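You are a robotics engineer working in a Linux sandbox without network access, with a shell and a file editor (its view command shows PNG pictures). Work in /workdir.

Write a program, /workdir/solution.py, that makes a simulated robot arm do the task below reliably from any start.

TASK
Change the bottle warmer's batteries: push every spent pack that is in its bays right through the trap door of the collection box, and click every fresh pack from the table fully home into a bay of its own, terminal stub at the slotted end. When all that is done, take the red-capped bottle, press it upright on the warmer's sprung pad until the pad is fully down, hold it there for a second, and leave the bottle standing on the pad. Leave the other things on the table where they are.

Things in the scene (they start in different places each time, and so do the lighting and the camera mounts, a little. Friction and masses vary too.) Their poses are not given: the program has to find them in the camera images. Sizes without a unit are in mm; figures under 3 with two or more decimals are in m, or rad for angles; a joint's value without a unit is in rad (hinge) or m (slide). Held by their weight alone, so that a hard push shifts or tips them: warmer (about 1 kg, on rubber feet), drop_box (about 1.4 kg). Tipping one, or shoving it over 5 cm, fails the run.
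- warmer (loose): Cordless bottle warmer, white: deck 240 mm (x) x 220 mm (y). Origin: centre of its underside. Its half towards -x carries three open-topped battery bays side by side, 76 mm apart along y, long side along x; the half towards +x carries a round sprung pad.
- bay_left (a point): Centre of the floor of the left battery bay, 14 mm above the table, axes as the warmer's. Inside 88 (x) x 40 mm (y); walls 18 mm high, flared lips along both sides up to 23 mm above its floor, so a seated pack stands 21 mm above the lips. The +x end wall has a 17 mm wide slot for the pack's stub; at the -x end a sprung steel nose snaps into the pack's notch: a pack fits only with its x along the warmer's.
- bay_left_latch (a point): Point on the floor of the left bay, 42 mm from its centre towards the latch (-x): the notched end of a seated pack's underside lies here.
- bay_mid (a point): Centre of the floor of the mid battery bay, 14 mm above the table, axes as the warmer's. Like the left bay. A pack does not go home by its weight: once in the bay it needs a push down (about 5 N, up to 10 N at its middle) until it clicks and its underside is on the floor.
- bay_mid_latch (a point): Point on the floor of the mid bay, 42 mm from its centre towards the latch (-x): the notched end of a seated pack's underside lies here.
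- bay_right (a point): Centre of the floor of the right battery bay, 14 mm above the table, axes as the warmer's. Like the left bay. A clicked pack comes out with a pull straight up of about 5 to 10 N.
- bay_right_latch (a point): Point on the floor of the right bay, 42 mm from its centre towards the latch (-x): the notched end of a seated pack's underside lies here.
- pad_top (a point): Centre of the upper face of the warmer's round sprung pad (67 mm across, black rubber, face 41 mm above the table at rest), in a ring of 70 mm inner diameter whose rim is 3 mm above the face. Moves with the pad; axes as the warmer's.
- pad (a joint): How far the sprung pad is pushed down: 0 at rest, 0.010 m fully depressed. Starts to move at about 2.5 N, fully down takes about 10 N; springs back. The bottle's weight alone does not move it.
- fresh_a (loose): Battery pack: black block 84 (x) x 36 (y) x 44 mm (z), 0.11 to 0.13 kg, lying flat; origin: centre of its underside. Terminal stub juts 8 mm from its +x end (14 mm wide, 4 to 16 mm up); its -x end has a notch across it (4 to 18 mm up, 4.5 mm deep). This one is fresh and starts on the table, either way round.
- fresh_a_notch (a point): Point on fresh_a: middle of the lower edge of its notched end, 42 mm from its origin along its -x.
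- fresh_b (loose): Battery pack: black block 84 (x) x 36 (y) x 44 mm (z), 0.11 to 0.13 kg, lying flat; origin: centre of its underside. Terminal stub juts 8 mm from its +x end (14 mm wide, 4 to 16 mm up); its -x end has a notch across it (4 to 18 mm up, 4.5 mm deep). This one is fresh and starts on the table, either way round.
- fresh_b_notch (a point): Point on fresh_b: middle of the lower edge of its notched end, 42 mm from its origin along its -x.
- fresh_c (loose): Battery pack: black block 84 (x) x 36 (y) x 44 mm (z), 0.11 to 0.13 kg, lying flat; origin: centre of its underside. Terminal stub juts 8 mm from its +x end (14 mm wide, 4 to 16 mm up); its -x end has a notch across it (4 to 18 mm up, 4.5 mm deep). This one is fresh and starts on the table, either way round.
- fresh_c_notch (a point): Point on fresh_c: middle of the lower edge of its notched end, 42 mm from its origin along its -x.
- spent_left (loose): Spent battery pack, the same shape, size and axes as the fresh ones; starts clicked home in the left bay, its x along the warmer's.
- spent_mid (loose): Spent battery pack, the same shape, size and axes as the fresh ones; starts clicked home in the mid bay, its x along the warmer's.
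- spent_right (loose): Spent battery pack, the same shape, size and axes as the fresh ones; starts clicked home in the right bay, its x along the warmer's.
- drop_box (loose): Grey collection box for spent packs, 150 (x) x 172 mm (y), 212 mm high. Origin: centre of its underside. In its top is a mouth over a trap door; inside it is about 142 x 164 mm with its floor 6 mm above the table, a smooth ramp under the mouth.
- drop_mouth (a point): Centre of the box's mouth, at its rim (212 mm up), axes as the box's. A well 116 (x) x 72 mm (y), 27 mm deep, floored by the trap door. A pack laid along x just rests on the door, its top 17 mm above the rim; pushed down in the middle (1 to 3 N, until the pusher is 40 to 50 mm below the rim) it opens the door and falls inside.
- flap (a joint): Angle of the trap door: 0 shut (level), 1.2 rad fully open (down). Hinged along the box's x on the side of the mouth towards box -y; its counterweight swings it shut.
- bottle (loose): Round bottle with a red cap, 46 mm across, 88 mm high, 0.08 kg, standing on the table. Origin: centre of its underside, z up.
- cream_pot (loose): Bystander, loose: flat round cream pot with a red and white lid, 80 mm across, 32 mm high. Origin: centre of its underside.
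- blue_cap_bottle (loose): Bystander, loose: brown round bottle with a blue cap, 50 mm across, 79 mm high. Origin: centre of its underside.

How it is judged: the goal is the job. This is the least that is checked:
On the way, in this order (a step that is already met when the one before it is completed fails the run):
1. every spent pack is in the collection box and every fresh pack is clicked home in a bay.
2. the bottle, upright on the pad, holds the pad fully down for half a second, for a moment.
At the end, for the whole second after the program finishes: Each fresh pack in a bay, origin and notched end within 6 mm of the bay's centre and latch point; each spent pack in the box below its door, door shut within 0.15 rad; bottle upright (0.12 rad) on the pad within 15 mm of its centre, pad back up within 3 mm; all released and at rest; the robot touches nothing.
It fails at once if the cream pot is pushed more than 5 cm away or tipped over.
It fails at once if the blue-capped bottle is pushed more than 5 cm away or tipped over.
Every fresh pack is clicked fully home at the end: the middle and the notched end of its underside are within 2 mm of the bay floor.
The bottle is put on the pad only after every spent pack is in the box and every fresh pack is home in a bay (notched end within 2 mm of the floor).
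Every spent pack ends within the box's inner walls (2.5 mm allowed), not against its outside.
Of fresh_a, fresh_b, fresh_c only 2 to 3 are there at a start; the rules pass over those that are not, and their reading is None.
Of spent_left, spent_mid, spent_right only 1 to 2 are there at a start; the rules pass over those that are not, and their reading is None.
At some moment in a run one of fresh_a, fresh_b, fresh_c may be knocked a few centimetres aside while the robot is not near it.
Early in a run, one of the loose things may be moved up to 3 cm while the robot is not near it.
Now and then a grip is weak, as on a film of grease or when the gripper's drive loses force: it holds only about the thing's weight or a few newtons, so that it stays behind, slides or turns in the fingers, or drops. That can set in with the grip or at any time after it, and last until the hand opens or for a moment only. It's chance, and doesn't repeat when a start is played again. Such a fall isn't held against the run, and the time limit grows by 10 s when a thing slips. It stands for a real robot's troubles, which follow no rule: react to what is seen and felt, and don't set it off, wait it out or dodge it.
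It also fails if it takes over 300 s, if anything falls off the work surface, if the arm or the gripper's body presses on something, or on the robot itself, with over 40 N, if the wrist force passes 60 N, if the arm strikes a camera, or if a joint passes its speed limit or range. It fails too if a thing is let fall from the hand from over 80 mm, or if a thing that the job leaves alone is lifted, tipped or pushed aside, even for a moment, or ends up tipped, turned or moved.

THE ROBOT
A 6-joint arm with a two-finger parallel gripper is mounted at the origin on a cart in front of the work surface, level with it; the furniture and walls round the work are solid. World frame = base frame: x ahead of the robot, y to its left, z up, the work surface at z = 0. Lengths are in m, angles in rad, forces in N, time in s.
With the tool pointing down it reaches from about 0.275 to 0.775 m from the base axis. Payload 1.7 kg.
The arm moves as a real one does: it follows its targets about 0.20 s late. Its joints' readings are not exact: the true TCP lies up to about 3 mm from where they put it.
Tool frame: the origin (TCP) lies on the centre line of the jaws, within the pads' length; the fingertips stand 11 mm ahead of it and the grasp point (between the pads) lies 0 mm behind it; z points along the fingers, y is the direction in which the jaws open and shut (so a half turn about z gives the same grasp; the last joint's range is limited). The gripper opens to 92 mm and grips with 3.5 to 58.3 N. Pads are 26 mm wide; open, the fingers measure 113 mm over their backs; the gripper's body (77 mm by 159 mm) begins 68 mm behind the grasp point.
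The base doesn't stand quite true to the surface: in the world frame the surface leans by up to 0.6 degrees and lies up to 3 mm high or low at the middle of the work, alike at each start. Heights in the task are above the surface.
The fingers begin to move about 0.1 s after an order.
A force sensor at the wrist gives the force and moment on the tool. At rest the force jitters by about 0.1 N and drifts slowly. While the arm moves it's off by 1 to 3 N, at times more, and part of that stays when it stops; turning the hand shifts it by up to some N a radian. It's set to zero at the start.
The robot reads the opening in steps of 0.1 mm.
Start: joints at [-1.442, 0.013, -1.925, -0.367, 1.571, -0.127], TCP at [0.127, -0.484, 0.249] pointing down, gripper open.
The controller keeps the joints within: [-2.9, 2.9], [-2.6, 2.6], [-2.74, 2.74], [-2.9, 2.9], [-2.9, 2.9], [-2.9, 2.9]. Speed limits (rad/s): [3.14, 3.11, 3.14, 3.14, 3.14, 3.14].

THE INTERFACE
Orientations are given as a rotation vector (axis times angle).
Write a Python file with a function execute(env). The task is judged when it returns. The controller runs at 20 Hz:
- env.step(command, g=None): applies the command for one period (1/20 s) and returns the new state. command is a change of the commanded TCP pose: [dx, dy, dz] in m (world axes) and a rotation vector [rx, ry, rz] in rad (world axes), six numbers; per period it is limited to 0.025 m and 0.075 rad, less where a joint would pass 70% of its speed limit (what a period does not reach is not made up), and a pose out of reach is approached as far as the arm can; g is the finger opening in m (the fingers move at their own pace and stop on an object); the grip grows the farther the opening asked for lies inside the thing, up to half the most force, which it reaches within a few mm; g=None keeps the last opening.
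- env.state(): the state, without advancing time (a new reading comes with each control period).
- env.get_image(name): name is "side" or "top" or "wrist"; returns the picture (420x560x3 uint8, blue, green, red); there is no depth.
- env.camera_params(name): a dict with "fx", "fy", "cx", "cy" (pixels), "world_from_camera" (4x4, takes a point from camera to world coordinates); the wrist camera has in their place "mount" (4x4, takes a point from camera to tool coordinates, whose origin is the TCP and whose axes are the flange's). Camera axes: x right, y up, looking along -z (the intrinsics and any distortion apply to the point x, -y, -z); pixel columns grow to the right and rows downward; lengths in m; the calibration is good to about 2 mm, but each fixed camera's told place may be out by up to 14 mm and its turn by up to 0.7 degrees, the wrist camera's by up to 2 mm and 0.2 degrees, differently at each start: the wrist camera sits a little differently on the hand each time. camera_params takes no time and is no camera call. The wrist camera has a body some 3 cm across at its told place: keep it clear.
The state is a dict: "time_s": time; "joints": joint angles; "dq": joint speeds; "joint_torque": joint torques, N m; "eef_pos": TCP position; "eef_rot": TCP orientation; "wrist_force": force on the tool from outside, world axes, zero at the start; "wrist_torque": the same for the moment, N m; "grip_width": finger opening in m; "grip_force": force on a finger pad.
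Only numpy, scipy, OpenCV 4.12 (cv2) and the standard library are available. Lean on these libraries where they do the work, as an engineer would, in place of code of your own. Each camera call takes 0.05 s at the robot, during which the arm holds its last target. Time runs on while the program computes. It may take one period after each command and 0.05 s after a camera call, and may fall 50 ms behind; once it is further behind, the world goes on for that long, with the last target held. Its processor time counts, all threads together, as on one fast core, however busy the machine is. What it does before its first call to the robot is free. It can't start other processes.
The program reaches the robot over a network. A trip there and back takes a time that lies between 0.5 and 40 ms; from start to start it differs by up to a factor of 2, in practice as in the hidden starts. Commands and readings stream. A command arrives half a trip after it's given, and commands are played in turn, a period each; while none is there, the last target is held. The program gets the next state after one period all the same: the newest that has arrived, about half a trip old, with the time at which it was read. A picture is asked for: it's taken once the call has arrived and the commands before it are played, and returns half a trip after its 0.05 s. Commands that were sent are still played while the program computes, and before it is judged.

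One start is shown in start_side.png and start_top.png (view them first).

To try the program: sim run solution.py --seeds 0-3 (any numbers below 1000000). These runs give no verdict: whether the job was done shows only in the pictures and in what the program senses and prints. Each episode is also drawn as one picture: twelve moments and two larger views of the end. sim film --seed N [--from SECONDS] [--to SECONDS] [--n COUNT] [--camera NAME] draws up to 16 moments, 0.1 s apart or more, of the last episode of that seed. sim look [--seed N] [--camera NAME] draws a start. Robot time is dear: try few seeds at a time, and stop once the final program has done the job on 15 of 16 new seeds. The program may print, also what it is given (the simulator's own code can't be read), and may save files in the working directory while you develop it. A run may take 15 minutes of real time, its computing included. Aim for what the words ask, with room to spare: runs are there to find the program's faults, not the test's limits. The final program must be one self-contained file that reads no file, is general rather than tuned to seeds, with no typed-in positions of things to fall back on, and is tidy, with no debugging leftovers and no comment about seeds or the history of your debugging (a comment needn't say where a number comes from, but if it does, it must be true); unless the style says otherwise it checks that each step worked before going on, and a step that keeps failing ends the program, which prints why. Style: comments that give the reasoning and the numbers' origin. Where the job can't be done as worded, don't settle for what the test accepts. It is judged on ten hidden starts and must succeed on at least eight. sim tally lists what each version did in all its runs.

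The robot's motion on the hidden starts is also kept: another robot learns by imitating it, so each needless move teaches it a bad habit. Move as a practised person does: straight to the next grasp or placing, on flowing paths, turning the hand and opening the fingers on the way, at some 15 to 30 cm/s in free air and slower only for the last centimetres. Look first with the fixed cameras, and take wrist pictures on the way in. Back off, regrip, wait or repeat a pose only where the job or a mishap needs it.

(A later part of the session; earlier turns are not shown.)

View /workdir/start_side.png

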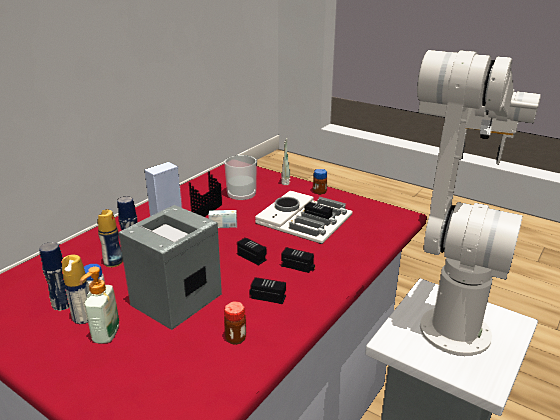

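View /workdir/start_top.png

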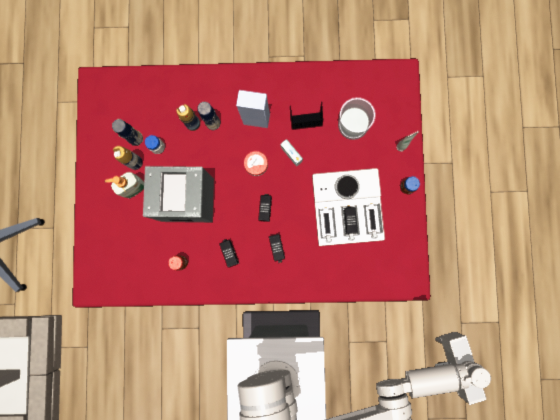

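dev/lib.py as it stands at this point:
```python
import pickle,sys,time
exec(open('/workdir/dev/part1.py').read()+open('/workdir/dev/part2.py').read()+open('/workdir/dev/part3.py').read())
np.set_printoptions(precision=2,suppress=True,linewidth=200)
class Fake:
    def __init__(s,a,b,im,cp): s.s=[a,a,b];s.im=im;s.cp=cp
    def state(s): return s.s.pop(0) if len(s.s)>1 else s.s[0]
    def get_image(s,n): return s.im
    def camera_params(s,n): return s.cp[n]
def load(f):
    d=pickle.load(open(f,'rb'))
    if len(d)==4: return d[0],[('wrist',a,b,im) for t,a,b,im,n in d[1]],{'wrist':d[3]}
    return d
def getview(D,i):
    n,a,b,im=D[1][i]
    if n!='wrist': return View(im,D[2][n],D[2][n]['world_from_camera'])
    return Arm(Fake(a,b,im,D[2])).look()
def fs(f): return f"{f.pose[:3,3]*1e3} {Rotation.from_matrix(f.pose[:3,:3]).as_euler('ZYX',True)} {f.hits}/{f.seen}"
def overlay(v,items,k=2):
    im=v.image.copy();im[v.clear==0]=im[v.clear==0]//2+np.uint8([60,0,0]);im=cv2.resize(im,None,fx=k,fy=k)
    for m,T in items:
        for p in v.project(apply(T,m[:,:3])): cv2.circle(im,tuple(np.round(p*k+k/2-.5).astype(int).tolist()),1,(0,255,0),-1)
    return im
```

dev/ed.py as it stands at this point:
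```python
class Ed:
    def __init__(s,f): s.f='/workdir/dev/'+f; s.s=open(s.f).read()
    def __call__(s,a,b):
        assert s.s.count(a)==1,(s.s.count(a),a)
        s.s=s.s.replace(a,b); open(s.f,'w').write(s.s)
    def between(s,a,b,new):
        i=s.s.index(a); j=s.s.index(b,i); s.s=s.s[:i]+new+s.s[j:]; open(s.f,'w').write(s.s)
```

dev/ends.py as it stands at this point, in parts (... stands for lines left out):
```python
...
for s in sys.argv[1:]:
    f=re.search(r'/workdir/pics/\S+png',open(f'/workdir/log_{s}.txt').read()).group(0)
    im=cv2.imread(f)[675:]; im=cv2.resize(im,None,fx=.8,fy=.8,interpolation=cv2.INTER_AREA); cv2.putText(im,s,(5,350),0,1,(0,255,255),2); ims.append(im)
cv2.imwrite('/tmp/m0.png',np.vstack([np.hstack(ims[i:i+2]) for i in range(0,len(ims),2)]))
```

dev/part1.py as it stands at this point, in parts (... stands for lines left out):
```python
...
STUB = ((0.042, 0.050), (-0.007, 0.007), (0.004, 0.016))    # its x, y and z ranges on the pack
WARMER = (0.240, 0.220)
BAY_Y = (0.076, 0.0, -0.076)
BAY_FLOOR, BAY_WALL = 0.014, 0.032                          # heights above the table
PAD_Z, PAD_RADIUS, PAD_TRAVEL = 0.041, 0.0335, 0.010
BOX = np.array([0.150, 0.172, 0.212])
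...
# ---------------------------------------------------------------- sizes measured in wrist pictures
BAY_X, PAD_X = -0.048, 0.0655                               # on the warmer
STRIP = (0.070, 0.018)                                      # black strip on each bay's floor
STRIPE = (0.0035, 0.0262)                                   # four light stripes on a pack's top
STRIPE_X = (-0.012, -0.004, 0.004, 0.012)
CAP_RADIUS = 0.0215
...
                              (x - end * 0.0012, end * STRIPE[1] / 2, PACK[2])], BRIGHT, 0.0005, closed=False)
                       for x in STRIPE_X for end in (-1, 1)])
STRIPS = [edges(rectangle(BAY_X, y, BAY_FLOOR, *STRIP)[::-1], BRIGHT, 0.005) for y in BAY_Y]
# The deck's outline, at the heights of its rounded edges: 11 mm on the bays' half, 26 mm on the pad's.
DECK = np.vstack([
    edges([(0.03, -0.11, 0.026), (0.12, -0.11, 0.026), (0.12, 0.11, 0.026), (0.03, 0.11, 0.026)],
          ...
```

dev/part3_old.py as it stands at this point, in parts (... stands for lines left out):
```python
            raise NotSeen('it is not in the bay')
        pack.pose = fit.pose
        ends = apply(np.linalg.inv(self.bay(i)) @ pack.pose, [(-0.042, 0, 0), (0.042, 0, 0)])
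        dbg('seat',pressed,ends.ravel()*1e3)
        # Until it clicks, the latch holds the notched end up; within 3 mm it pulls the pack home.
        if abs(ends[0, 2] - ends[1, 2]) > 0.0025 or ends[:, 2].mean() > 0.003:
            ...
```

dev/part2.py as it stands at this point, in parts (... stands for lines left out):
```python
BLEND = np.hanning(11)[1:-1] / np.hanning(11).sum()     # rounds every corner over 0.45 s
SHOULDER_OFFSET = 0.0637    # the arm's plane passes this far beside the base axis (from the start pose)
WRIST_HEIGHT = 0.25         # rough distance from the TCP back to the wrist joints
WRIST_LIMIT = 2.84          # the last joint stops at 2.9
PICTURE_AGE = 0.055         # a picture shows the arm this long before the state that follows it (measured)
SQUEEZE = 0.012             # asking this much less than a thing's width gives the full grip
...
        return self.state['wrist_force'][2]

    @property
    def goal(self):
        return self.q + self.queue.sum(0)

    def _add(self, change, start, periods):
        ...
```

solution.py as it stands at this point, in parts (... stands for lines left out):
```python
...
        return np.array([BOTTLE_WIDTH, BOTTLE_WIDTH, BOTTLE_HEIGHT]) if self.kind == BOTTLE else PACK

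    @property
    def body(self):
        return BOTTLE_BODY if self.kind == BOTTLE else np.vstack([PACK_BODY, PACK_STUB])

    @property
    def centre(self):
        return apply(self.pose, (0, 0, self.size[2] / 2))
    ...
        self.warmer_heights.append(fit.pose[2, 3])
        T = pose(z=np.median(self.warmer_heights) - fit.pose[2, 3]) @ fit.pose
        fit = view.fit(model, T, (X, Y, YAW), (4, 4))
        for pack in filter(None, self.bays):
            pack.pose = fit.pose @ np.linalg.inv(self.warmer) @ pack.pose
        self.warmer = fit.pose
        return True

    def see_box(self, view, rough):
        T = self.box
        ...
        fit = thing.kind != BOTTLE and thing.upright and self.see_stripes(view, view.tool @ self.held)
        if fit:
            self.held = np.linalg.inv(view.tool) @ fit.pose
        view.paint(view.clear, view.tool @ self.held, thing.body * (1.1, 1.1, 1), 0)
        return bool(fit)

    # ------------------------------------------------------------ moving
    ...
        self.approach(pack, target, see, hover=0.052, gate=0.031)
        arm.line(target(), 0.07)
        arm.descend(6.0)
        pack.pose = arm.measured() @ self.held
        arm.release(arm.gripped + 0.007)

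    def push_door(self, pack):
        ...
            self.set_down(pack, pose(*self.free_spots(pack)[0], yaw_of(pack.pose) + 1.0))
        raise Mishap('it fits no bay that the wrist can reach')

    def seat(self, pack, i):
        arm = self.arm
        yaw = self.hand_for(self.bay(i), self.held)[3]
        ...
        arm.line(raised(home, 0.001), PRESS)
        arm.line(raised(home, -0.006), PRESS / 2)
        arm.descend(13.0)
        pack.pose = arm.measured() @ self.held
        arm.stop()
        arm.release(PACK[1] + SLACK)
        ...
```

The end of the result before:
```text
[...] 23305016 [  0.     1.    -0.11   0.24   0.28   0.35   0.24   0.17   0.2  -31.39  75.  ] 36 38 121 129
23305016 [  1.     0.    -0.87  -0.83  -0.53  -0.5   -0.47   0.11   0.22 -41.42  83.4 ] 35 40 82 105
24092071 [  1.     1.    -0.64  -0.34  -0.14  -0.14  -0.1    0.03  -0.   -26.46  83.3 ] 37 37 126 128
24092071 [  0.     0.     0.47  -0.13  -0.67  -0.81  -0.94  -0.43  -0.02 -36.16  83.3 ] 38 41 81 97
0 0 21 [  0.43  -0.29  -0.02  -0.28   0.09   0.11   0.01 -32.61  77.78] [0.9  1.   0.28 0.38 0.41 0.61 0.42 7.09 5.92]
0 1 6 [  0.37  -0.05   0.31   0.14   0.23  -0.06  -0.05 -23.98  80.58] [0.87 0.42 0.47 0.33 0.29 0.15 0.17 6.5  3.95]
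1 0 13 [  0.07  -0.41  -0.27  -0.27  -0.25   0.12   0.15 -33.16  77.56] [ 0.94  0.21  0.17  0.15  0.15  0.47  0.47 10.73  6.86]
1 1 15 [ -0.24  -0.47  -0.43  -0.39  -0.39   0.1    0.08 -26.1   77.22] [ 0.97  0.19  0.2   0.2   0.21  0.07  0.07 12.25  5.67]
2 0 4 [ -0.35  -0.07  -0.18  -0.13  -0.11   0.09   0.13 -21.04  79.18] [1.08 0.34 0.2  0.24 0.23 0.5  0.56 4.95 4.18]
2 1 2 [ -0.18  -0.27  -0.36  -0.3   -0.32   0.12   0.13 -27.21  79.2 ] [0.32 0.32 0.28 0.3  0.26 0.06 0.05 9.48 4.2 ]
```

```bash
cd /workdir/dev; cat > t10.py <<'E'
exec(open('t9.py').read().split('res=[]')[0])
res=[];cache={}
for e in ev:
    vs,T,i,empty=prep(e); v=vs[1]
    m=warmer_model(empty)
    f0=vs[0].fit(m,T,(X,Y,Z,YAW),(4,3,2)); m2=np.vstack([m,local(v,f0.pose)]); f2=v.fit(m2,f0.pose,(X,Y,Z,YAW),(4,3,2))
    w=vs[2]; lips=np.vstack([side(BAY_Y[i]+s*.0267,.037,s,step=.002) for s in(-1,1)])
    R=w.fit(lips,f2.pose,(Y,Z,YAW),(6,4,3,2),f2.pose[:3,:3]).pose@pose(BAY_X,BAY_Y[i],BAY_FLOOR)
    fit=Job.see_stripes(w,R)
    if e[0] not in cache: cache={e[0]:load(e[0])[0]}
    log=cache[e[0]]; t0,t1=e[2][1][2]['time_s'],e[2][2][2]['time_s']; zend=e[2][2][2]['eef_pos'][2]
    seg=[(c,s) for c,g,s in log if t0<s['time_s']<t1]
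    c,s=min(seg,key=lambda cs:abs(cs[1]['eef_pos'][2]-R[2,3]-.041-.021))
    start=log[0][2]['eef_pos']-log[0][0][:3]
    Ri=np.linalg.inv(R); tcp=apply(Ri,s['eef_pos']); cmd=apply(Ri,start+seg[-1][0][:3])
    Tt=pose(*s['eef_pos']);Tt[:3,:3]=Rotation.from_rotvec(s['eef_rot']).as_matrix()
    fl=abs(wrap(yaw_of(w.tool)))>1.5
    hv=getview((0,e[2],e[3]),1); h=Job.see_stripes(hv,hv.tool@pose(z=.041,roll=np.pi))
    H=Ri@Tt@np.linalg.inv(hv.tool)@h.pose if h else np.eye(4)*np.nan
    p=apply(Ri,fit.pose[:3,3]) if fit else np.full(3,np.nan)
    res.append([i,fl,tcp[1]*1e3,cmd[1]*1e3,H[1,3]*1e3,np.degrees(wrap(yaw_of(H),np.pi)),p[1]*1e3,tcp[0]*1e3,H[0,3]*1e3])
    print(e[0][-12:-4],np.array(res[-1]))
res=np.array(res)
for i in range(3):
  for fl in(0,1):
    r=res[(res[:,0]==i)&(res[:,1]==fl)]
    if len(r): print(i,fl,len(r),np.nanmedian(r,0)[2:],np.nanstd(r,0)[2:])
E
python3 t10.py | tail -32
```

```text
      pitch 0 0.1 120 120 0.05 0.05
23269625 [ 1.   1.  -0.8 -1.4 -0.7  0.2 -0.9 -0.3  0. ]
      pitch 0 -0.1 120 120 0.05 0.05
      pitch 0 -0.4 120 120 0.04 0.04
23269625 [ 0.   0.  -0.4 -0.7 -0.6  0.2 -0.9 -0.8 -0.7]
      pitch 0 -0.9 120 120 0.06 0.06
      pitch 0 0.1 120 120 0.04 0.04
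23293509 [ 1.   1.  -0.9 -1.5 -0.7  0.2 -1.  -0.3  0.1]
      pitch 0 0.1 120 120 0.06 0.06
      pitch 0 0.2 120 120 0.05 0.05
23293509 [ 0.   0.  -0.4 -0.7 -0.6  0.2 -1.  -0.4 -0.7]
      pitch 0 0.1 120 120 0.06 0.06
      pitch 0 0.2 101 101 0.06 0.06
23305016 [ 2.   0.  -1.4 -2.2 -0.  -0.2 -1.2 -0.2 -0.3]
      pitch 0 -0.1 120 120 0.06 0.06
      pitch 0 0.3 102 102 0.06 0.06
23305016 [ 0.   1.   1.1  0.6 -0.2  0.2 -0.5 -0.7 -0. ]
      pitch 0 -0.2 120 120 0.06 0.06
      pitch 0 0.1 101 101 0.05 0.05
23305016 [ 1.   0.  -2.2 -2.9 -0.9  0.1 -1.5  0.4  0.2]
      pitch 0 -0.1 120 120 0.13 0.13
      pitch 0 -0.3 115 115 0.12 0.13
24092071 [ 1.   1.  -1.2 -1.8 -0.7 -0.  -1.  -0.4 -0.1]
      pitch 0 29.6 61 120 0.64 0.57
      pitch 0 -0.8 116 116 0.12 0.13
24092071 [ 0.   0.  -1.6 -2.  -2.1  0.3  nan -0.5 -1. ]
0 0 21 [-0.8 -1.3 -0.7  0.2 -1.1 -0.6 -0.7] [0.8 0.8 0.4 0.4 0.3 0.5 0.4]
0 1 6 [-0.2 -0.9 -0.3 -0.1 -0.7 -0.5 -0.1] [0.8 0.8 0.4 0.1 0.3 0.3 0. ]
1 0 13 [-0.9 -1.6 -0.6  0.  -1.4  0.3  0. ] [1.  1.  0.2 0.4 0.3 0.4 0.8]
1 1 15 [-0.9 -1.5 -0.9  0.1 -1.2 -0.4 -0. ] [0.7 0.7 0.3 0.1 0.2 0.2 0.4]
2 0 4 [-0.9 -1.3 -0.1 -0.2 -1.  -0.2 -0.3] [0.8 1.2 0.1 0.1 0.8 0.6 0.6]
2 1 2 [ 0.9  0.  -0.5  0.1 -1.1 -0.1 -0.1] [0.7 0.7 0.2 0.1 0.2 0.1 0.1]
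```

```bash
cd /workdir/dev; cat > t11.py <<'E'
exec(open('t9.py').read().split('res=[]')[0])
e=ev[-1]; vs,T,i,empty=prep(e)
T=pose(.55786,-.23829,.0018,np.radians(-5.67))
ims=[]
for v in vs:
    xs=np.arange(.09,-.13,-.0002); ys=np.arange(.13,-.0,-.0002)
    G=np.stack(np.meshgrid(xs,ys,indexing='ij'),-1); P=np.concatenate([G,np.full(G.shape[:2]+(1,),.037)],-1)
    uv=v.project(apply(T,P)).astype(np.float32); im=cv2.remap(v.image,uv,None,cv2.INTER_CUBIC)
    for y in BAY_Y[:2]:
        for d in(-.0267,0,.0267):
            c=int(round((.13-y-d)/.0002))
            if c<im.shape[1]: im[::3,c]=(0,255,0)
    ims.append(im); print(apply(np.linalg.inv(T),v.eye)*1e3, v.tool[:3,2])
cv2.imwrite('/tmp/m0.png',np.hstack(ims))
E
python3 t11.py
```

View /tmp/m0.png

```text
[  8.69 124.82 270.9 ] [ 0. -0. -1.]
[ 19.63  80.93 265.17] [-0.  0. -1.]
[ 19.41  75.25 220.67] [ 0.  0. -1.]
```

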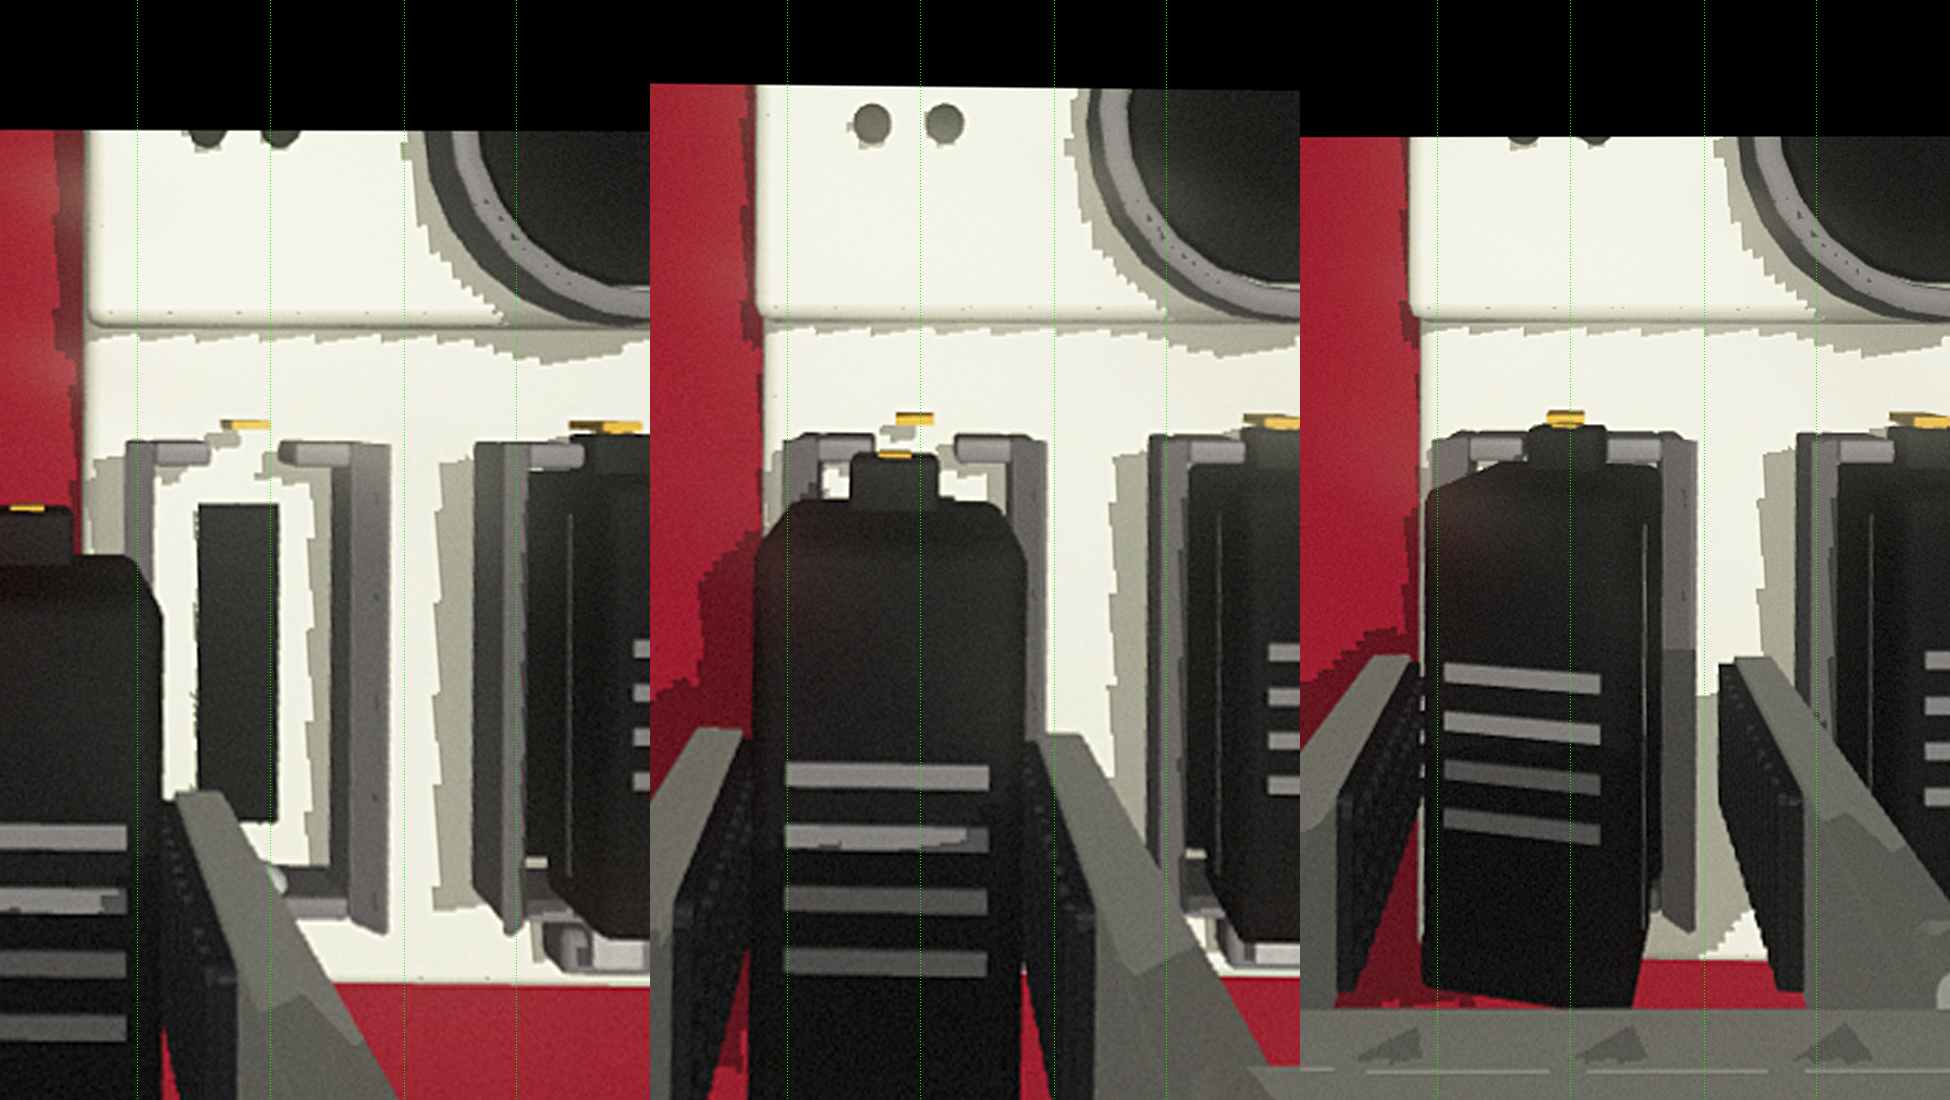

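```bash
cd /workdir/dev; cat > t12.py <<'E'
import lib
exec(open('t9.py').read().split('res=[]')[0])
lib.dbg=lambda *a:None
def rim(i,L=.0497,W=.0264):
    y=BAY_Y[i]
    rows=[edges([(BAY_X-s*.047,y+s*W,.037),(BAY_X+s*.047,y+s*W,.037)],BRIGHT,.0015,closed=False) for s in(-1,1)]
    ends=[edges([(BAY_X+s*L,y+c+s*.005,BAY_FLOOR),(BAY_X+s*L,y+c-s*.005,BAY_FLOOR)],BRIGHT,.001,closed=False) for s in(-1,1) for c in(-.017,.017)]
    return np.vstack(rows),np.vstack(ends)
res=[];ims=[]
for e in ev:
    vs,T,i,empty=prep(e); v=vs[1]; bay=(BAY_X,BAY_Y[i],.032)
    m=warmer_model(empty)
    f0=vs[0].fit(m,T,(X,Y,Z,YAW),(4,3,2)); f=v.fit(m,f0.pose,(X,Y,Z,YAW),(4,3,2)); z=(f0.pose[2,3]+f.pose[2,3])/2
    A=v.fit(m,pose(z=z-f.pose[2,3])@f.pose,(X,Y,YAW),(4,4)).pose
    u=getview((0,e[2],e[3]),1); h=Job.see_stripes(u,u.tool@pose(z=.041,roll=np.pi))
    H=h.pose
    if abs(wrap(yaw_of(H)-yaw_of(A)))>1.5: H=turned(H,np.pi)
    for part in (PACK_BODY,PACK_STUB): u.paint(u.clear,H,part*(1.03,1.05,1),0)
    lips,ends=rim(i)
    fl=abs(wrap(yaw_of(u.tool)))>1.5
    Dy=u.fit(lips,A,(Y,),(4,3),A[:3,:3]); Dx=u.fit(ends,A,(X,),(4,3),A[:3,:3])
    w=vs[2]; 
    R=w.fit(lips,Dy.pose,(Y,Z,YAW),(5,4,3,2),A[:3,:3])
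    d=[apply(np.linalg.inv(R.pose),apply(U,bay))[1]-bay[1] for U in(A,Dy.pose)]
    dx=apply(np.linalg.inv(A),Dx.pose[:3,3])[0]
    res.append([i,fl,*np.array(d)*1e3,dx*1e3,(R.pose[2,3]-z)*1e3]); print(e[0][-12:-4],np.array(res[-1]),Dy.hits,Dy.seen,Dx.hits,Dx.seen)
    if len(res) in(1,2,53,61): ims.append(overlay(u,[(lips,Dy.pose),(ends,Dx.pose)],3)[300:900,400:1300])
res=np.array(res)
for i in range(3):
  for fl in(0,1):
    r=res[(res[:,0]==i)&(res[:,1]==fl)]
    if len(r): print(i,fl,len(r),np.median(r,0)[2:],r.std(0)[2:])
cv2.imwrite('/tmp/m0.png',np.vstack([np.hstack(ims[:2]),np.hstack(ims[2:4])]))
E
python3 t12.py
```

View /tmp/m0.png

```text
20777712 [ 1.    1.   -0.39  0.18  0.86  0.67] 17 17 20 20
20777712 [ 0.    0.   -1.03 -0.18  0.28  0.25] 14 15 20 20
20790974 [ 1.    0.   -0.01  0.35 -0.82  0.84] 20 20 18 18
20790974 [2.   1.   0.03 0.01 0.99 2.06] 14 14 20 20
20790974 [ 0.    0.    0.31  0.47 -0.72  0.38] 15 15 19 19
20815555 [ 1.    0.   -0.33  0.22 -0.72  1.1 ] 22 22 20 20
20815555 [ 0.    1.   -0.55 -0.02  0.93  0.34] 15 15 20 20
20815555 [ 2.    0.    0.33 -0.08 -0.21  2.81] 38 38 18 18
20830000 [ 0.    0.   -0.71 -0.22 -0.4   0.21] 35 35 18 18
20830000 [ 1.    1.   -0.08  0.22  0.94  0.3 ] 15 15 20 20
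20830000 [ 2.    0.   -0.1   0.08 -0.77 -1.3 ] 13 13 20 20
21223050 [ 1.    0.   -0.13  0.2  -0.95  1.63] 34 37 15 15
21223050 [ 1.    0.   -0.34 -0.11 -0.76  1.33] 23 26 20 20
21223050 [ 0.    0.   -0.43  0.24 -0.33  0.36] 39 43 20 20
21503779 [ 0.    0.   -0.21  0.3  -0.31  0.58] 14 14 15 15
21503779 [ 1.    1.   -0.43  0.22  0.66  0.75] 13 13 20 20
21657033 [ 1.    1.   -0.37  0.09 -1.34  0.89] 12 12 20 20
21657033 [ 0.    0.   -0.86 -0.12 -0.4   0.62] 27 28 20 20
21684650 [ 0.    0.   -0.2   0.05 -0.58  0.39] 44 44 20 20
21684650 [ 1.    1.   -0.22  0.39  1.03  1.37] 17 17 20 20
21708818 [ 2.    1.   -0.61 -0.5   0.82  2.45] 19 19 20 20
21708818 [ 1.    1.   -0.7  -0.43  0.88  2.1 ] 34 34 20 20
21915000 [ 1.    1.   -0.67 -0.14  0.94  0.44] 17 17 20 20
21915000 [ 0.    0.   -0.83  0.16  0.32  1.32] 44 44 19 20
22022759 [ 1.    1.   -0.42  0.12  0.95  0.26] 11 11 20 20
22022759 [ 0.    0.   -0.81  0.04  0.25  1.08] 16 17 20 20
22034915 [ 0.    0.    0.08  0.33 -0.68  0.53] 17 17 20 20
22034915 [ 1.    0.   -0.31 -0.05 -0.7   1.75] 42 44 20 20
22138462 [ 1.    1.   -0.44  0.13  0.93  0.21] 12 12 20 20
22138462 [ 0.    0.   -0.68  0.1   0.26  1.08] 17 18 20 20
22164343 [ 1.    1.   -0.68 -0.15  0.95  0.37] 12 12 20 20
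22164343 [ 0.    0.   -0.86 -0.08  0.2   1.48] 43 44 20 20
22395184 [ 0.    0.   -0.23  0.04  0.69 -0.47] 34 38 16 16
22395184 [ 1.    0.   -0.46 -0.08 -0.98  6.61] 39 40 16 16
22395184 [ 0.    1.   -0.66 -0.09  0.98 -0.43] 17 17 20 20
22404531 [ 0.    1.    0.33  0.51  0.71 -0.28] 16 16 20 20
22404531 [ 1.    0.   -0.53 -0.   -0.48  1.79] 36 37 13 13
22710730 [ 0.    0.   -0.35  0.02 -1.12 -0.36] 11 11 16 16
22710730 [ 1.    0.   -0.41  0.07 -0.65  1.38] 40 44 20 20
22717467 [ 0.    1.    0.36  0.61  0.71 -0.37] 15 15 20 20
22717467 [ 1.    0.   -0.54 -0.03 -0.37  2.2 ] 25 28 16 16
22730157 [ 1.    0.   -0.16  0.14 -0.84  1.6 ] 42 42 20 20
22730157 [ 0.    0.   -0.07  0.32 -0.63 -0.22] 12 12 17 17
22740616 [ 0.    0.   -0.05 -0.09 -1.08 -0.33] 10 10 18 18
22740616 [ 1.    0.   -0.67 -0.27 -0.65  1.6 ] 42 44 20 20
23150470 [ 1.    1.   -0.79 -0.19  0.86  0.72] 14 14 20 20
23150470 [ 0.    0.   -0.91  0.07 -0.26  0.27] 41 41 15 15
23165531 [ 2.    0.   -0.1  -0.35 -0.53  3.45] 12 13 17 17
23165531 [ 0.    1.   -0.02  0.28  0.6   0.84] 11 13 20 20
23165531 [ 1.    0.   -0.32 -0.02 -1.09  1.81] 14 17 16 16
23167393 [ 1.    1.   -0.65  0.04  1.21  1.36] 18 18 20 20
23167393 [ 0.    0.    1.82 -0.39 -2.21  5.52] 12 14 10 19
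23269625 [ 1.    1.   -0.46  0.12  0.89  0.25] 12 12 20 20
23269625 [ 0.    0.   -0.6   0.17  0.18  1.04] 42 44 20 20
23293509 [ 1.    1.   -0.47  0.09  0.97  0.31] 17 17 20 20
23293509 [ 0.    0.   -0.95 -0.04  0.35  1.57] 42 44 20 20
23305016 [ 2.    0.    0.2  -0.09 -0.45  3.13] 8 12 18 18
23305016 [0.   1.   0.22 0.35 0.49 0.65] 10 12 20 20
23305016 [ 1.    0.   -0.78 -0.29 -1.24  1.95] 37 41 14 14
24092071 [ 1.    1.   -0.32  0.2   0.92  1.95] 15 15 20 20
24092071 [ 0.    0.   -0.08 -0.39 -1.08  6.09] 17 17 17 17
0 0 21 [-0.43  0.04 -0.33  0.53] [0.62 0.22 0.66 1.66]
0 1 6 [0.1  0.31 0.71 0.03] [0.41 0.26 0.17 0.51]
1 0 13 [-0.34 -0.02 -0.76  1.63] [0.21 0.18 0.23 1.38]
1 1 15 [-0.44  0.12  0.93  0.67] [0.19 0.2  0.58 0.6 ]
2 0 4 [ 0.05 -0.09 -0.49  2.97] [0.19 0.15 0.2  1.93]
2 1 2 [-0.29 -0.25  0.91  2.25] [0.32 0.26 0.09 0.19]
```

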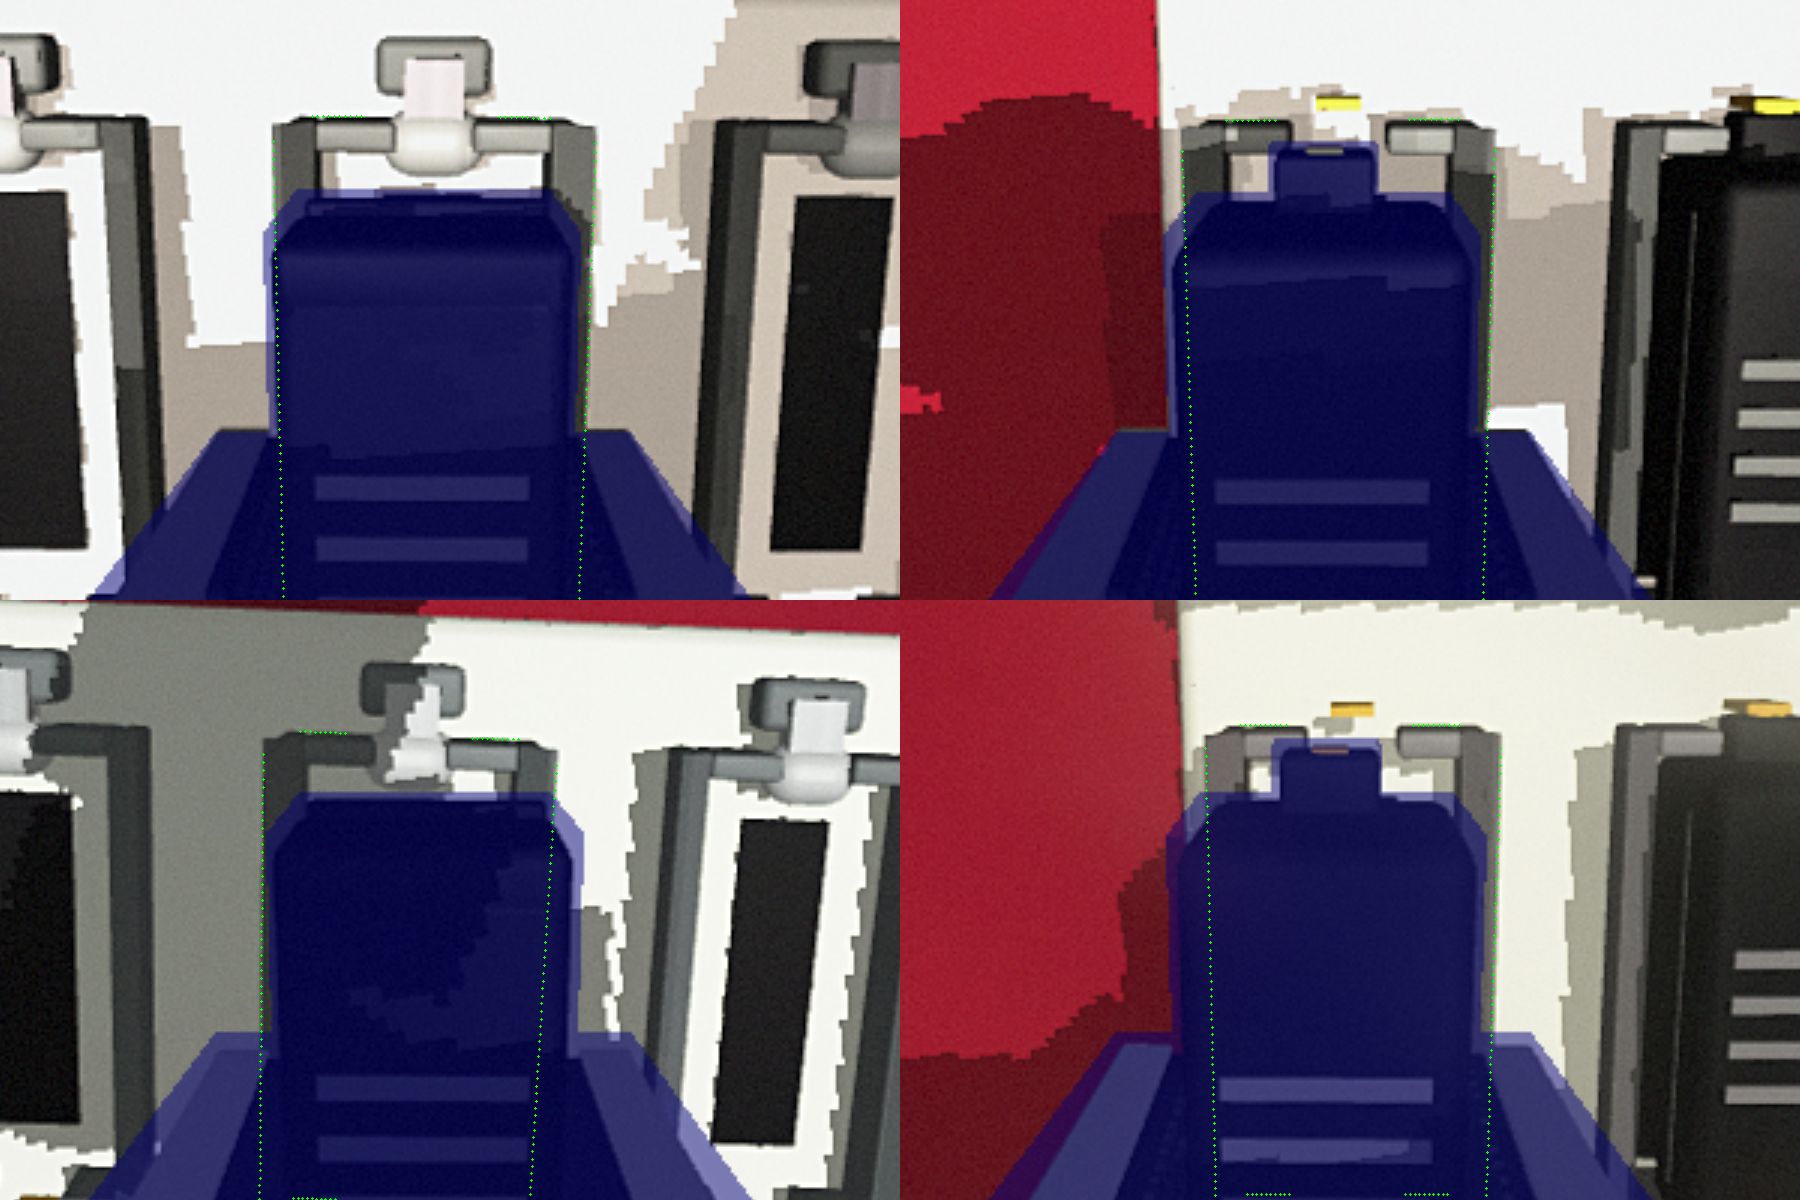

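```bash
cd /workdir/dev; python3 - <<'E'
from ed import Ed
r=Ed('part1.py')
r('''STRIPE = (0.0035''','''BAY_OUTSIDE = (0.098, 0.0528)                               # over its end walls and over its lips
STRIPE = (0.0035''')
r("BAY_FLOOR, BAY_WALL = 0.014, 0.032                          #","BAY_FLOOR, BAY_WALL, BAY_LIP = 0.014, 0.032, 0.037          #")
r('''# The deck's outline, at''','''# A bay from right above: its lips, and the foot of its end walls on either side of slot and latch.
BAY_RIM = np.vstack([edges(rectangle(0, 0, BAY_LIP - BAY_FLOOR, 0.094, BAY_OUTSIDE[1])[::-1][[k, k + 1]],
                           BRIGHT, 0.0015, closed=False) for k in (0, 2)]
                    + [edges([(end * BAY_OUTSIDE[0] / 2, y + end * 0.005, 0), (end * BAY_OUTSIDE[0] / 2, y - end * 0.005, 0)],
                             BRIGHT, 0.001, closed=False) for end in (-1, 1) for y in (-0.017, 0.017)])
# The deck's outline, at''')
r.between("BAY_RIM = ","# The deck's outline, at",'''BAY_RIM = np.vstack([edges(np.array(corners) * (side, side, 1), BRIGHT, 0.0012, closed=False)
                     for side in (-1, 1) for corners in (
                         [(x, BAY_OUTSIDE[1] / 2, BAY_LIP - BAY_FLOOR) for x in (-0.047, 0.047)],
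                         [(BAY_OUTSIDE[0] / 2, y, 0) for y in (0.022, 0.012)],
                         [(BAY_OUTSIDE[0] / 2, y, 0) for y in (-0.012, -0.022)])])
''')
r=Ed('part3.py')
r('''    @property
    def body(self):
        return BOTTLE_BODY if self.kind == BOTTLE else np.vstack([PACK_BODY, PACK_STUB])
''','''    @property
    def parts(self):
        return [BOTTLE_BODY] if self.kind == BOTTLE else [PACK_BODY, PACK_STUB]

    @property
    def body(self):
        return np.vstack(self.parts)
''')
r('''        view.paint(view.clear, view.tool @ self.held, thing.body * (1.1, 1.1, 1), 0)
''','''        for part in thing.parts:
            view.paint(view.clear, view.tool @ self.held, part * (1.03, 1.05, 1), 0)
''')
r('''        for pack in filter(None, self.bays):
            pack.pose = fit.pose @ np.linalg.inv(self.warmer) @ pack.pose
        self.warmer = fit.pose
        return True
''','''        self.move_warmer(fit.pose @ np.linalg.inv(self.warmer))
        return True

    def see_bay(self, view, i):
        """A pack has 2 mm of play, and the whole warmer's fit may err by half that; the bay's rim by 0.3 mm."""
        bay = self.bay(i)
        if abs(apply(np.linalg.inv(bay), view.eye)[1]) < 0.02:      # from the side its outline is another
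            fit = view.fit(BAY_RIM, bay, (X, Y), (5, 3, 3))
            dbg('rim',0,Fit(np.linalg.inv(bay)@fit.pose,fit.hits,fit.seen,0))
            if fit.good(20, 0.75):
                self.move_warmer(fit.pose @ np.linalg.inv(bay))

    def move_warmer(self, correction):
        self.warmer = correction @ self.warmer
        for pack in filter(None, self.bays):
            pack.pose = correction @ pack.pose
''')
r.between("    def seat(self","        pack.pose = arm.measured() @ self.held\n        arm.stop()",'''    def press_into_bay(self, pack, i):
        arm = self.arm
        yaw = self.hand_for(self.bay(i), self.held)[3]
        nudge = np.zeros(5)

        def target():
            return hand_at(self.bay(i) @ np.linalg.inv(self.held), yaw) + nudge

        def see(view, rough):
            seen = all([self.see_held(view, pack), self.see_warmer(view, rough)])
            if seen:
                self.see_bay(view, i)
            return seen

        for _ in range(3):
            self.approach(pack, target, see, hover=CARRY - BAY_FLOOR, gate=0.034)
            home, free = target(), arm.wrench
            # Slow from just above the walls, and on until 13 N: the latch gives at up to 10 N. The last
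            # millimetres are slower still, since the arm runs on for 0.2 s after the floor is felt.
            arm.line(raised(home, BAY_WALL - BAY_FLOOR + 0.003), CAREFUL)
            arm.line(raised(home, 0.001), PRESS)
            arm.line(raised(home, -0.006), PRESS / 2)
            pressed = arm.descend(13.0)
            dbg('press',pressed,arm.state['wrist_force'],(arm.position[2]-home[2])*1e3)
            if arm.position[2] - home[2] < 0.008:
                return
            # The moment about the pack's underside tells on which wall it stands.
            self.say('the pack has caught on a wall of the bay')
            force, moment = arm.wrench - free
            moment -= np.cross((0, 0, -SENSOR - self.held[2, 3]), force)
            wall = np.array([-moment[1], moment[0]])
            dbg('wall',0,wall/force[2]*1e3)
            nudge[:2] -= 0.0012 * wall / np.linalg.norm(wall)
        raise Mishap('it does not go into the bay')

    def seat(self, pack, i):
        arm = self.arm
        self.press_into_bay(pack, i)
''')
r("dbg('seat',pressed,","dbg('seat',0,")
r=Ed('part2.py')
r('''    @property
    def goal(self):''','''    @property
    def wrench(self):
        return np.array([self.state['wrist_force'], self.state['wrist_torque']])

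    @property
    def goal(self):''')
r('''WRIST_LIMIT =''','''SENSOR = 0.19               # from the TCP back to the force sensor (from its moments under known contacts)
WRIST_LIMIT =''')
E
cat > t13.py <<'E'
from part1 import *
import pickle,glob
np.set_printoptions(precision=3,suppress=True,linewidth=200)
for f in sorted(glob.glob('../data/g_*.pkl')+glob.glob('../data/f*.pkl')):
    d=pickle.load(open(f,'rb'))
    v=View(d['top'],d['top_p'],d['top_p']['world_from_camera'])
    w,b=find_warmer_and_box(v)
    ps=list(find_packs(v,w.pose,b.pose));bo=find_bottle(v)
    o=v.fit(DECK,turned(w.pose,np.pi),(X,Y,YAW),(5,4))
    bx=box_right_way_round(View(d['side'],d['side_p'],d['side_p']['world_from_camera']),b.pose)
    g=lambda T:np.r_[T[:2,3],yaw_of(T)]
    print(f[8:-4],g(w.pose),w.hits,o.hits,g(bx),b.hits,b.seen,[int(bay_is_filled(v,w.pose,k)) for k in range(3)],bo.pose[:2,3],bo.hits,len(ps))
E
python3 t13.py
```

```text
f0 [ 0.567 -0.258 -0.2  ] 166 153 [0.652 0.298 0.054] 132 138 [0, 0, 1] [0.429 0.337] 32 2
f1 [ 0.545 -0.184  0.18 ] 166 152 [ 0.612  0.291 -0.032] 138 138 [1, 0, 0] [0.411 0.327] 32 2
f10 [ 0.575 -0.255 -0.145] 166 155 [0.63  0.265 0.098] 137 138 [0, 1, 0] [0.405 0.304] 32 3
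f11 [ 0.519 -0.241 -0.184] 166 148 [ 0.597  0.297 -0.114] 133 138 [1, 0, 1] [0.389 0.333] 32 3
f12 [ 0.544 -0.192 -0.137] 166 159 [ 0.628  0.273 -0.124] 138 138 [1, 1, 0] [0.406 0.349] 32 2
f13 [ 0.589 -0.203 -0.099] 166 154 [ 0.63   0.309 -0.15 ] 134 138 [0, 0, 1] [0.445 0.311] 32 2
f14 [ 0.571 -0.239  0.154] 166 154 [0.631 0.293 0.072] 138 138 [1, 0, 0] [0.425 0.303] 32 3
f15 [ 0.563 -0.207 -0.179] 166 161 [ 0.631  0.267 -0.046] 137 138 [0, 1, 0] [0.408 0.301] 32 2
f16 [ 0.551 -0.259 -0.06 ] 166 154 [0.627 0.241 0.103] 138 138 [1, 0, 0] [0.428 0.325] 32 3
f17 [ 0.556 -0.257 -0.055] 166 159 [0.604 0.279 0.026] 138 138 [0, 1, 0] [0.398 0.327] 32 3
f2 [ 0.556 -0.252 -0.164] 166 156 [ 0.648  0.294 -0.135] 136 138 [0, 1, 1] [0.436 0.339] 32 3
f3 [ 0.535 -0.276  0.035] 166 153 [ 0.613  0.262 -0.101] 137 138 [1, 0, 1] [0.41  0.312] 32 3
f4 [ 0.563 -0.233 -0.177] 166 155 [ 0.625  0.272 -0.113] 137 138 [0, 0, 1] [0.42  0.312] 32 3
f5 [ 0.567 -0.215 -0.093] 166 156 [ 0.613  0.268 -0.152] 136 138 [0, 0, 1] [0.434 0.298] 32 2
f6 [ 0.559 -0.26  -0.043] 166 155 [ 0.647  0.278 -0.048] 136 138 [1, 1, 0] [0.436 0.29 ] 32 3
f7 [ 0.569 -0.208 -0.103] 166 155 [0.625 0.296 0.104] 134 138 [0, 1, 0] [0.403 0.328] 32 3
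f8 [ 0.546 -0.208  0.113] 166 154 [ 0.647  0.265 -0.044] 138 138 [0, 1, 0] [0.419 0.318] 32 3
f9 [ 0.588 -0.252  0.107] 166 154 [0.655 0.302 0.118] 131 138 [0, 1, 0] [0.422 0.344] 32 3
g_23688161 [ 0.542 -0.248 -3.003] 159 166 [ 0.654  0.298 -0.147] 130 138 [0, 0, 0] [0.442 0.321] 32 2
g_23977682 [ 0.562 -0.248  0.151] 166 153 [0.64  0.284 0.107] 138 138 [1, 0, 1] [0.415 0.322] 32 3
g_23980441 [ 0.54  -0.223 -0.006] 166 153 [ 0.61   0.266 -0.02 ] 138 138 [0, 0, 1] [0.408 0.345] 32 2
g_23981652 [ 0.54  -0.217  0.152] 166 154 [0.639 0.255 0.102] 138 138 [1, 0, 0] [0.428 0.302] 32 2
g_23982020 [ 0.552 -0.237 -0.044] 166 159 [ 0.633  0.258 -0.035] 131 138 [0, 1, 0] [0.428 0.292] 32 3
g_23982186 [ 0.541 -0.218  0.1  ] 166 152 [0.6   0.286 0.053] 137 138 [0, 1, 0] [0.394 0.335] 32 3
g_23982742 [ 0.57  -0.237  0.008] 166 154 [0.62  0.307 0.041] 132 138 [1, 0, 0] [0.434 0.345] 32 3
g_23982800 [ 0.579 -0.235 -0.027] 166 147 [0.632 0.268 0.096] 137 138 [1, 0, 1] [0.422 0.309] 32 2
g_23983179 [ 0.528 -0.198 -0.082] 166 157 [0.634 0.263 0.062] 138 138 [0, 1, 1] [0.423 0.303] 32 3
g_23983482 [ 0.548 -0.191 -0.085] 166 154 [0.65  0.307 0.122] 132 138 [1, 0, 1] [0.417 0.324] 32 2
g_23984174 [ 0.55  -0.22   0.116] 166 152 [0.645 0.263 0.002] 137 138 [1, 0, 1] [0.442 0.305] 32 3
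g_23985020 [ 0.593 -0.22  -0.128] 166 153 [ 0.64   0.271 -0.035] 137 138 [0, 0, 1] [0.443 0.335] 32 3
g_23985240 [ 0.525 -0.255  0.028] 166 152 [0.614 0.276 0.072] 133 138 [0, 0, 1] [0.429 0.293] 32 2
g_24000175 [ 0.538 -0.235  0.021] 166 153 [ 0.62   0.276 -0.017] 138 138 [1, 0, 0] [0.425 0.313] 32 2
g_24003972 [ 0.567 -0.209 -0.041] 166 154 [ 0.637  0.285 -0.01 ] 134 138 [1, 1, 0] [0.437 0.3  ] 32 3
g_24005308 [ 0.547 -0.214  0.175] 166 154 [ 0.616  0.272 -0.029] 137 138 [1, 0, 0] [0.436 0.294] 32 3
g_24007637 [ 0.574 -0.288  0.159] 166 153 [0.631 0.254 0.016] 137 138 [1, 1, 0] [0.437 0.282] 32 3
g_24008426 [ 0.594 -0.231  0.142] 166 152 [0.669 0.292 0.073] 132 138 [1, 1, 0] [0.452 0.331] 32 3
g_24009262 [ 0.557 -0.241  0.166] 166 153 [0.662 0.31  0.008] 129 138 [1, 0, 0] [0.412 0.317] 32 3
g_24009326 [ 0.525 -0.259  0.143] 166 154 [0.595 0.26  0.129] 137 138 [0, 0, 1] [0.406 0.334] 32 3
g_24009536 [ 0.581 -0.235  0.053] 166 154 [0.628 0.291 0.043] 133 138 [1, 0, 1] [0.416 0.299] 32 3
g_24009550 [ 0.552 -0.268 -0.001] 166 154 [0.626 0.26  0.098] 138 138 [1, 0, 0] [0.428 0.296] 32 3
g_24010632 [ 0.535 -0.279  0.003] 166 154 [0.645 0.283 0.127] 135 138 [1, 0, 0] [0.43  0.326] 32 3
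g_24013269 [ 0.558 -0.219 -0.094] 166 157 [0.61  0.287 0.087] 137 138 [0, 1, 0] [0.432 0.305] 32 2
g_24013765 [ 0.567 -0.234  0.009] 166 154 [0.635 0.269 0.126] 137 138 [1, 0, 1] [0.442 0.327] 32 2
g_24022450 [ 0.557 -0.283 -0.188] 166 156 [0.625 0.27  0.043] 136 138 [0, 1, 1] [0.405 0.313] 32 2
g_24027065 [ 0.578 -0.246  0.119] 166 155 [ 0.645  0.28  -0.027] 131 138 [1, 1, 0] [0.413 0.299] 32 3
g_24031287 [ 0.529 -0.254  0.144] 166 152 [0.604 0.25  0.139] 137 138 [0, 0, 1] [0.392 0.294] 32 2
g_24031805 [ 0.584 -0.277  0.124] 166 155 [0.626 0.268 0.084] 138 138 [1, 1, 0] [0.405 0.292] 32 3
g_24032933 [ 0.552 -0.185 -0.022] 166 154 [ 0.629  0.312 -0.029] 136 138 [1, 0, 1] [0.425 0.316] 32 2
g_24034748 [ 0.565 -0.21  -0.083] 166 154 [0.65  0.276 0.148] 138 138 [1, 0, 1] [0.415 0.319] 32 3
g_24034851 [ 0.541 -0.248  0.092] 166 155 [0.65  0.281 0.054] 137 138 [0, 1, 1] [0.413 0.337] 32 2
g_24035362 [ 0.54  -0.258  0.127] 166 156 [0.629 0.284 0.092] 133 138 [0, 1, 1] [0.416 0.272] 32 3
g_24036627 [ 0.524 -0.195  0.093] 166 153 [0.637 0.284 0.139] 138 138 [1, 1, 0] [0.416 0.316] 32 3
g_24037752 [ 0.532 -0.235  0.166] 166 149 [ 0.621  0.26  -0.151] 138 138 [1, 0, 0] [0.4  0.33] 32 3
g_24038369 [ 0.557 -0.192  0.06 ] 166 152 [0.626 0.283 0.091] 137 138 [0, 1, 0] [0.432 0.332] 32 3
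g_24038662 [ 0.554 -0.268 -0.063] 166 154 [0.629 0.288 0.08 ] 133 138 [0, 1, 0] [0.422 0.299] 32 2
g_24043813 [ 0.562 -0.228 -0.157] 166 156 [ 0.632  0.307 -0.149] 131 138 [1, 0, 0] [0.407 0.294] 32 3
g_24046628 [ 0.54  -0.237 -0.072] 166 152 [ 0.618  0.275 -0.126] 137 138 [1, 0, 1] [0.414 0.278] 32 3
g_24050512 [ 0.55  -0.235 -0.176] 166 156 [ 0.672  0.298 -0.092] 124 138 [0, 1, 0] [0.441 0.349] 32 3
g_24051261 [ 0.559 -0.263  0.13 ] 166 152 [ 0.619  0.284 -0.045] 137 138 [1, 1, 0] [0.431 0.303] 32 2
g_24051405 [ 0.563 -0.261  0.16 ] 166 160 [ 0.631  0.281 -0.148] 137 138 [0, 1, 0] [0.422 0.309] 32 3
g_24051431 [ 0.561 -0.24   0.002] 166 153 [0.636 0.297 0.023] 132 138 [1, 0, 1] [0.421 0.317] 32 3
g_24051454 [ 0.539 -0.265 -0.014] 166 154 [0.615 0.296 0.092] 137 138 [0, 0, 1] [0.417 0.349] 32 2
g_24052510 [ 0.572 -0.241 -0.158] 166 153 [ 0.651  0.27  -0.121] 131 138 [1, 0, 1] [0.408 0.264] 32 3
g_24054501 [ 0.561 -0.247  0.081] 166 146 [0.633 0.258 0.151] 127 138 [1, 0, 1] [0.42  0.281] 32 2
g_24054900 [ 0.567 -0.216  0.122] 166 154 [0.61  0.262 0.097] 137 138 [1, 0, 1] [0.433 0.293] 32 2
g_24054943 [ 0.581 -0.226  0.021] 157 154 [0.655 0.289 0.116] 131 138 [1, 0, 0] [0.429 0.319] 32 3
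g_24055053 [ 0.528 -0.215  0.031] 166 155 [ 0.607  0.292 -0.094] 134 138 [1, 1, 0] [0.4   0.294] 32 3
```

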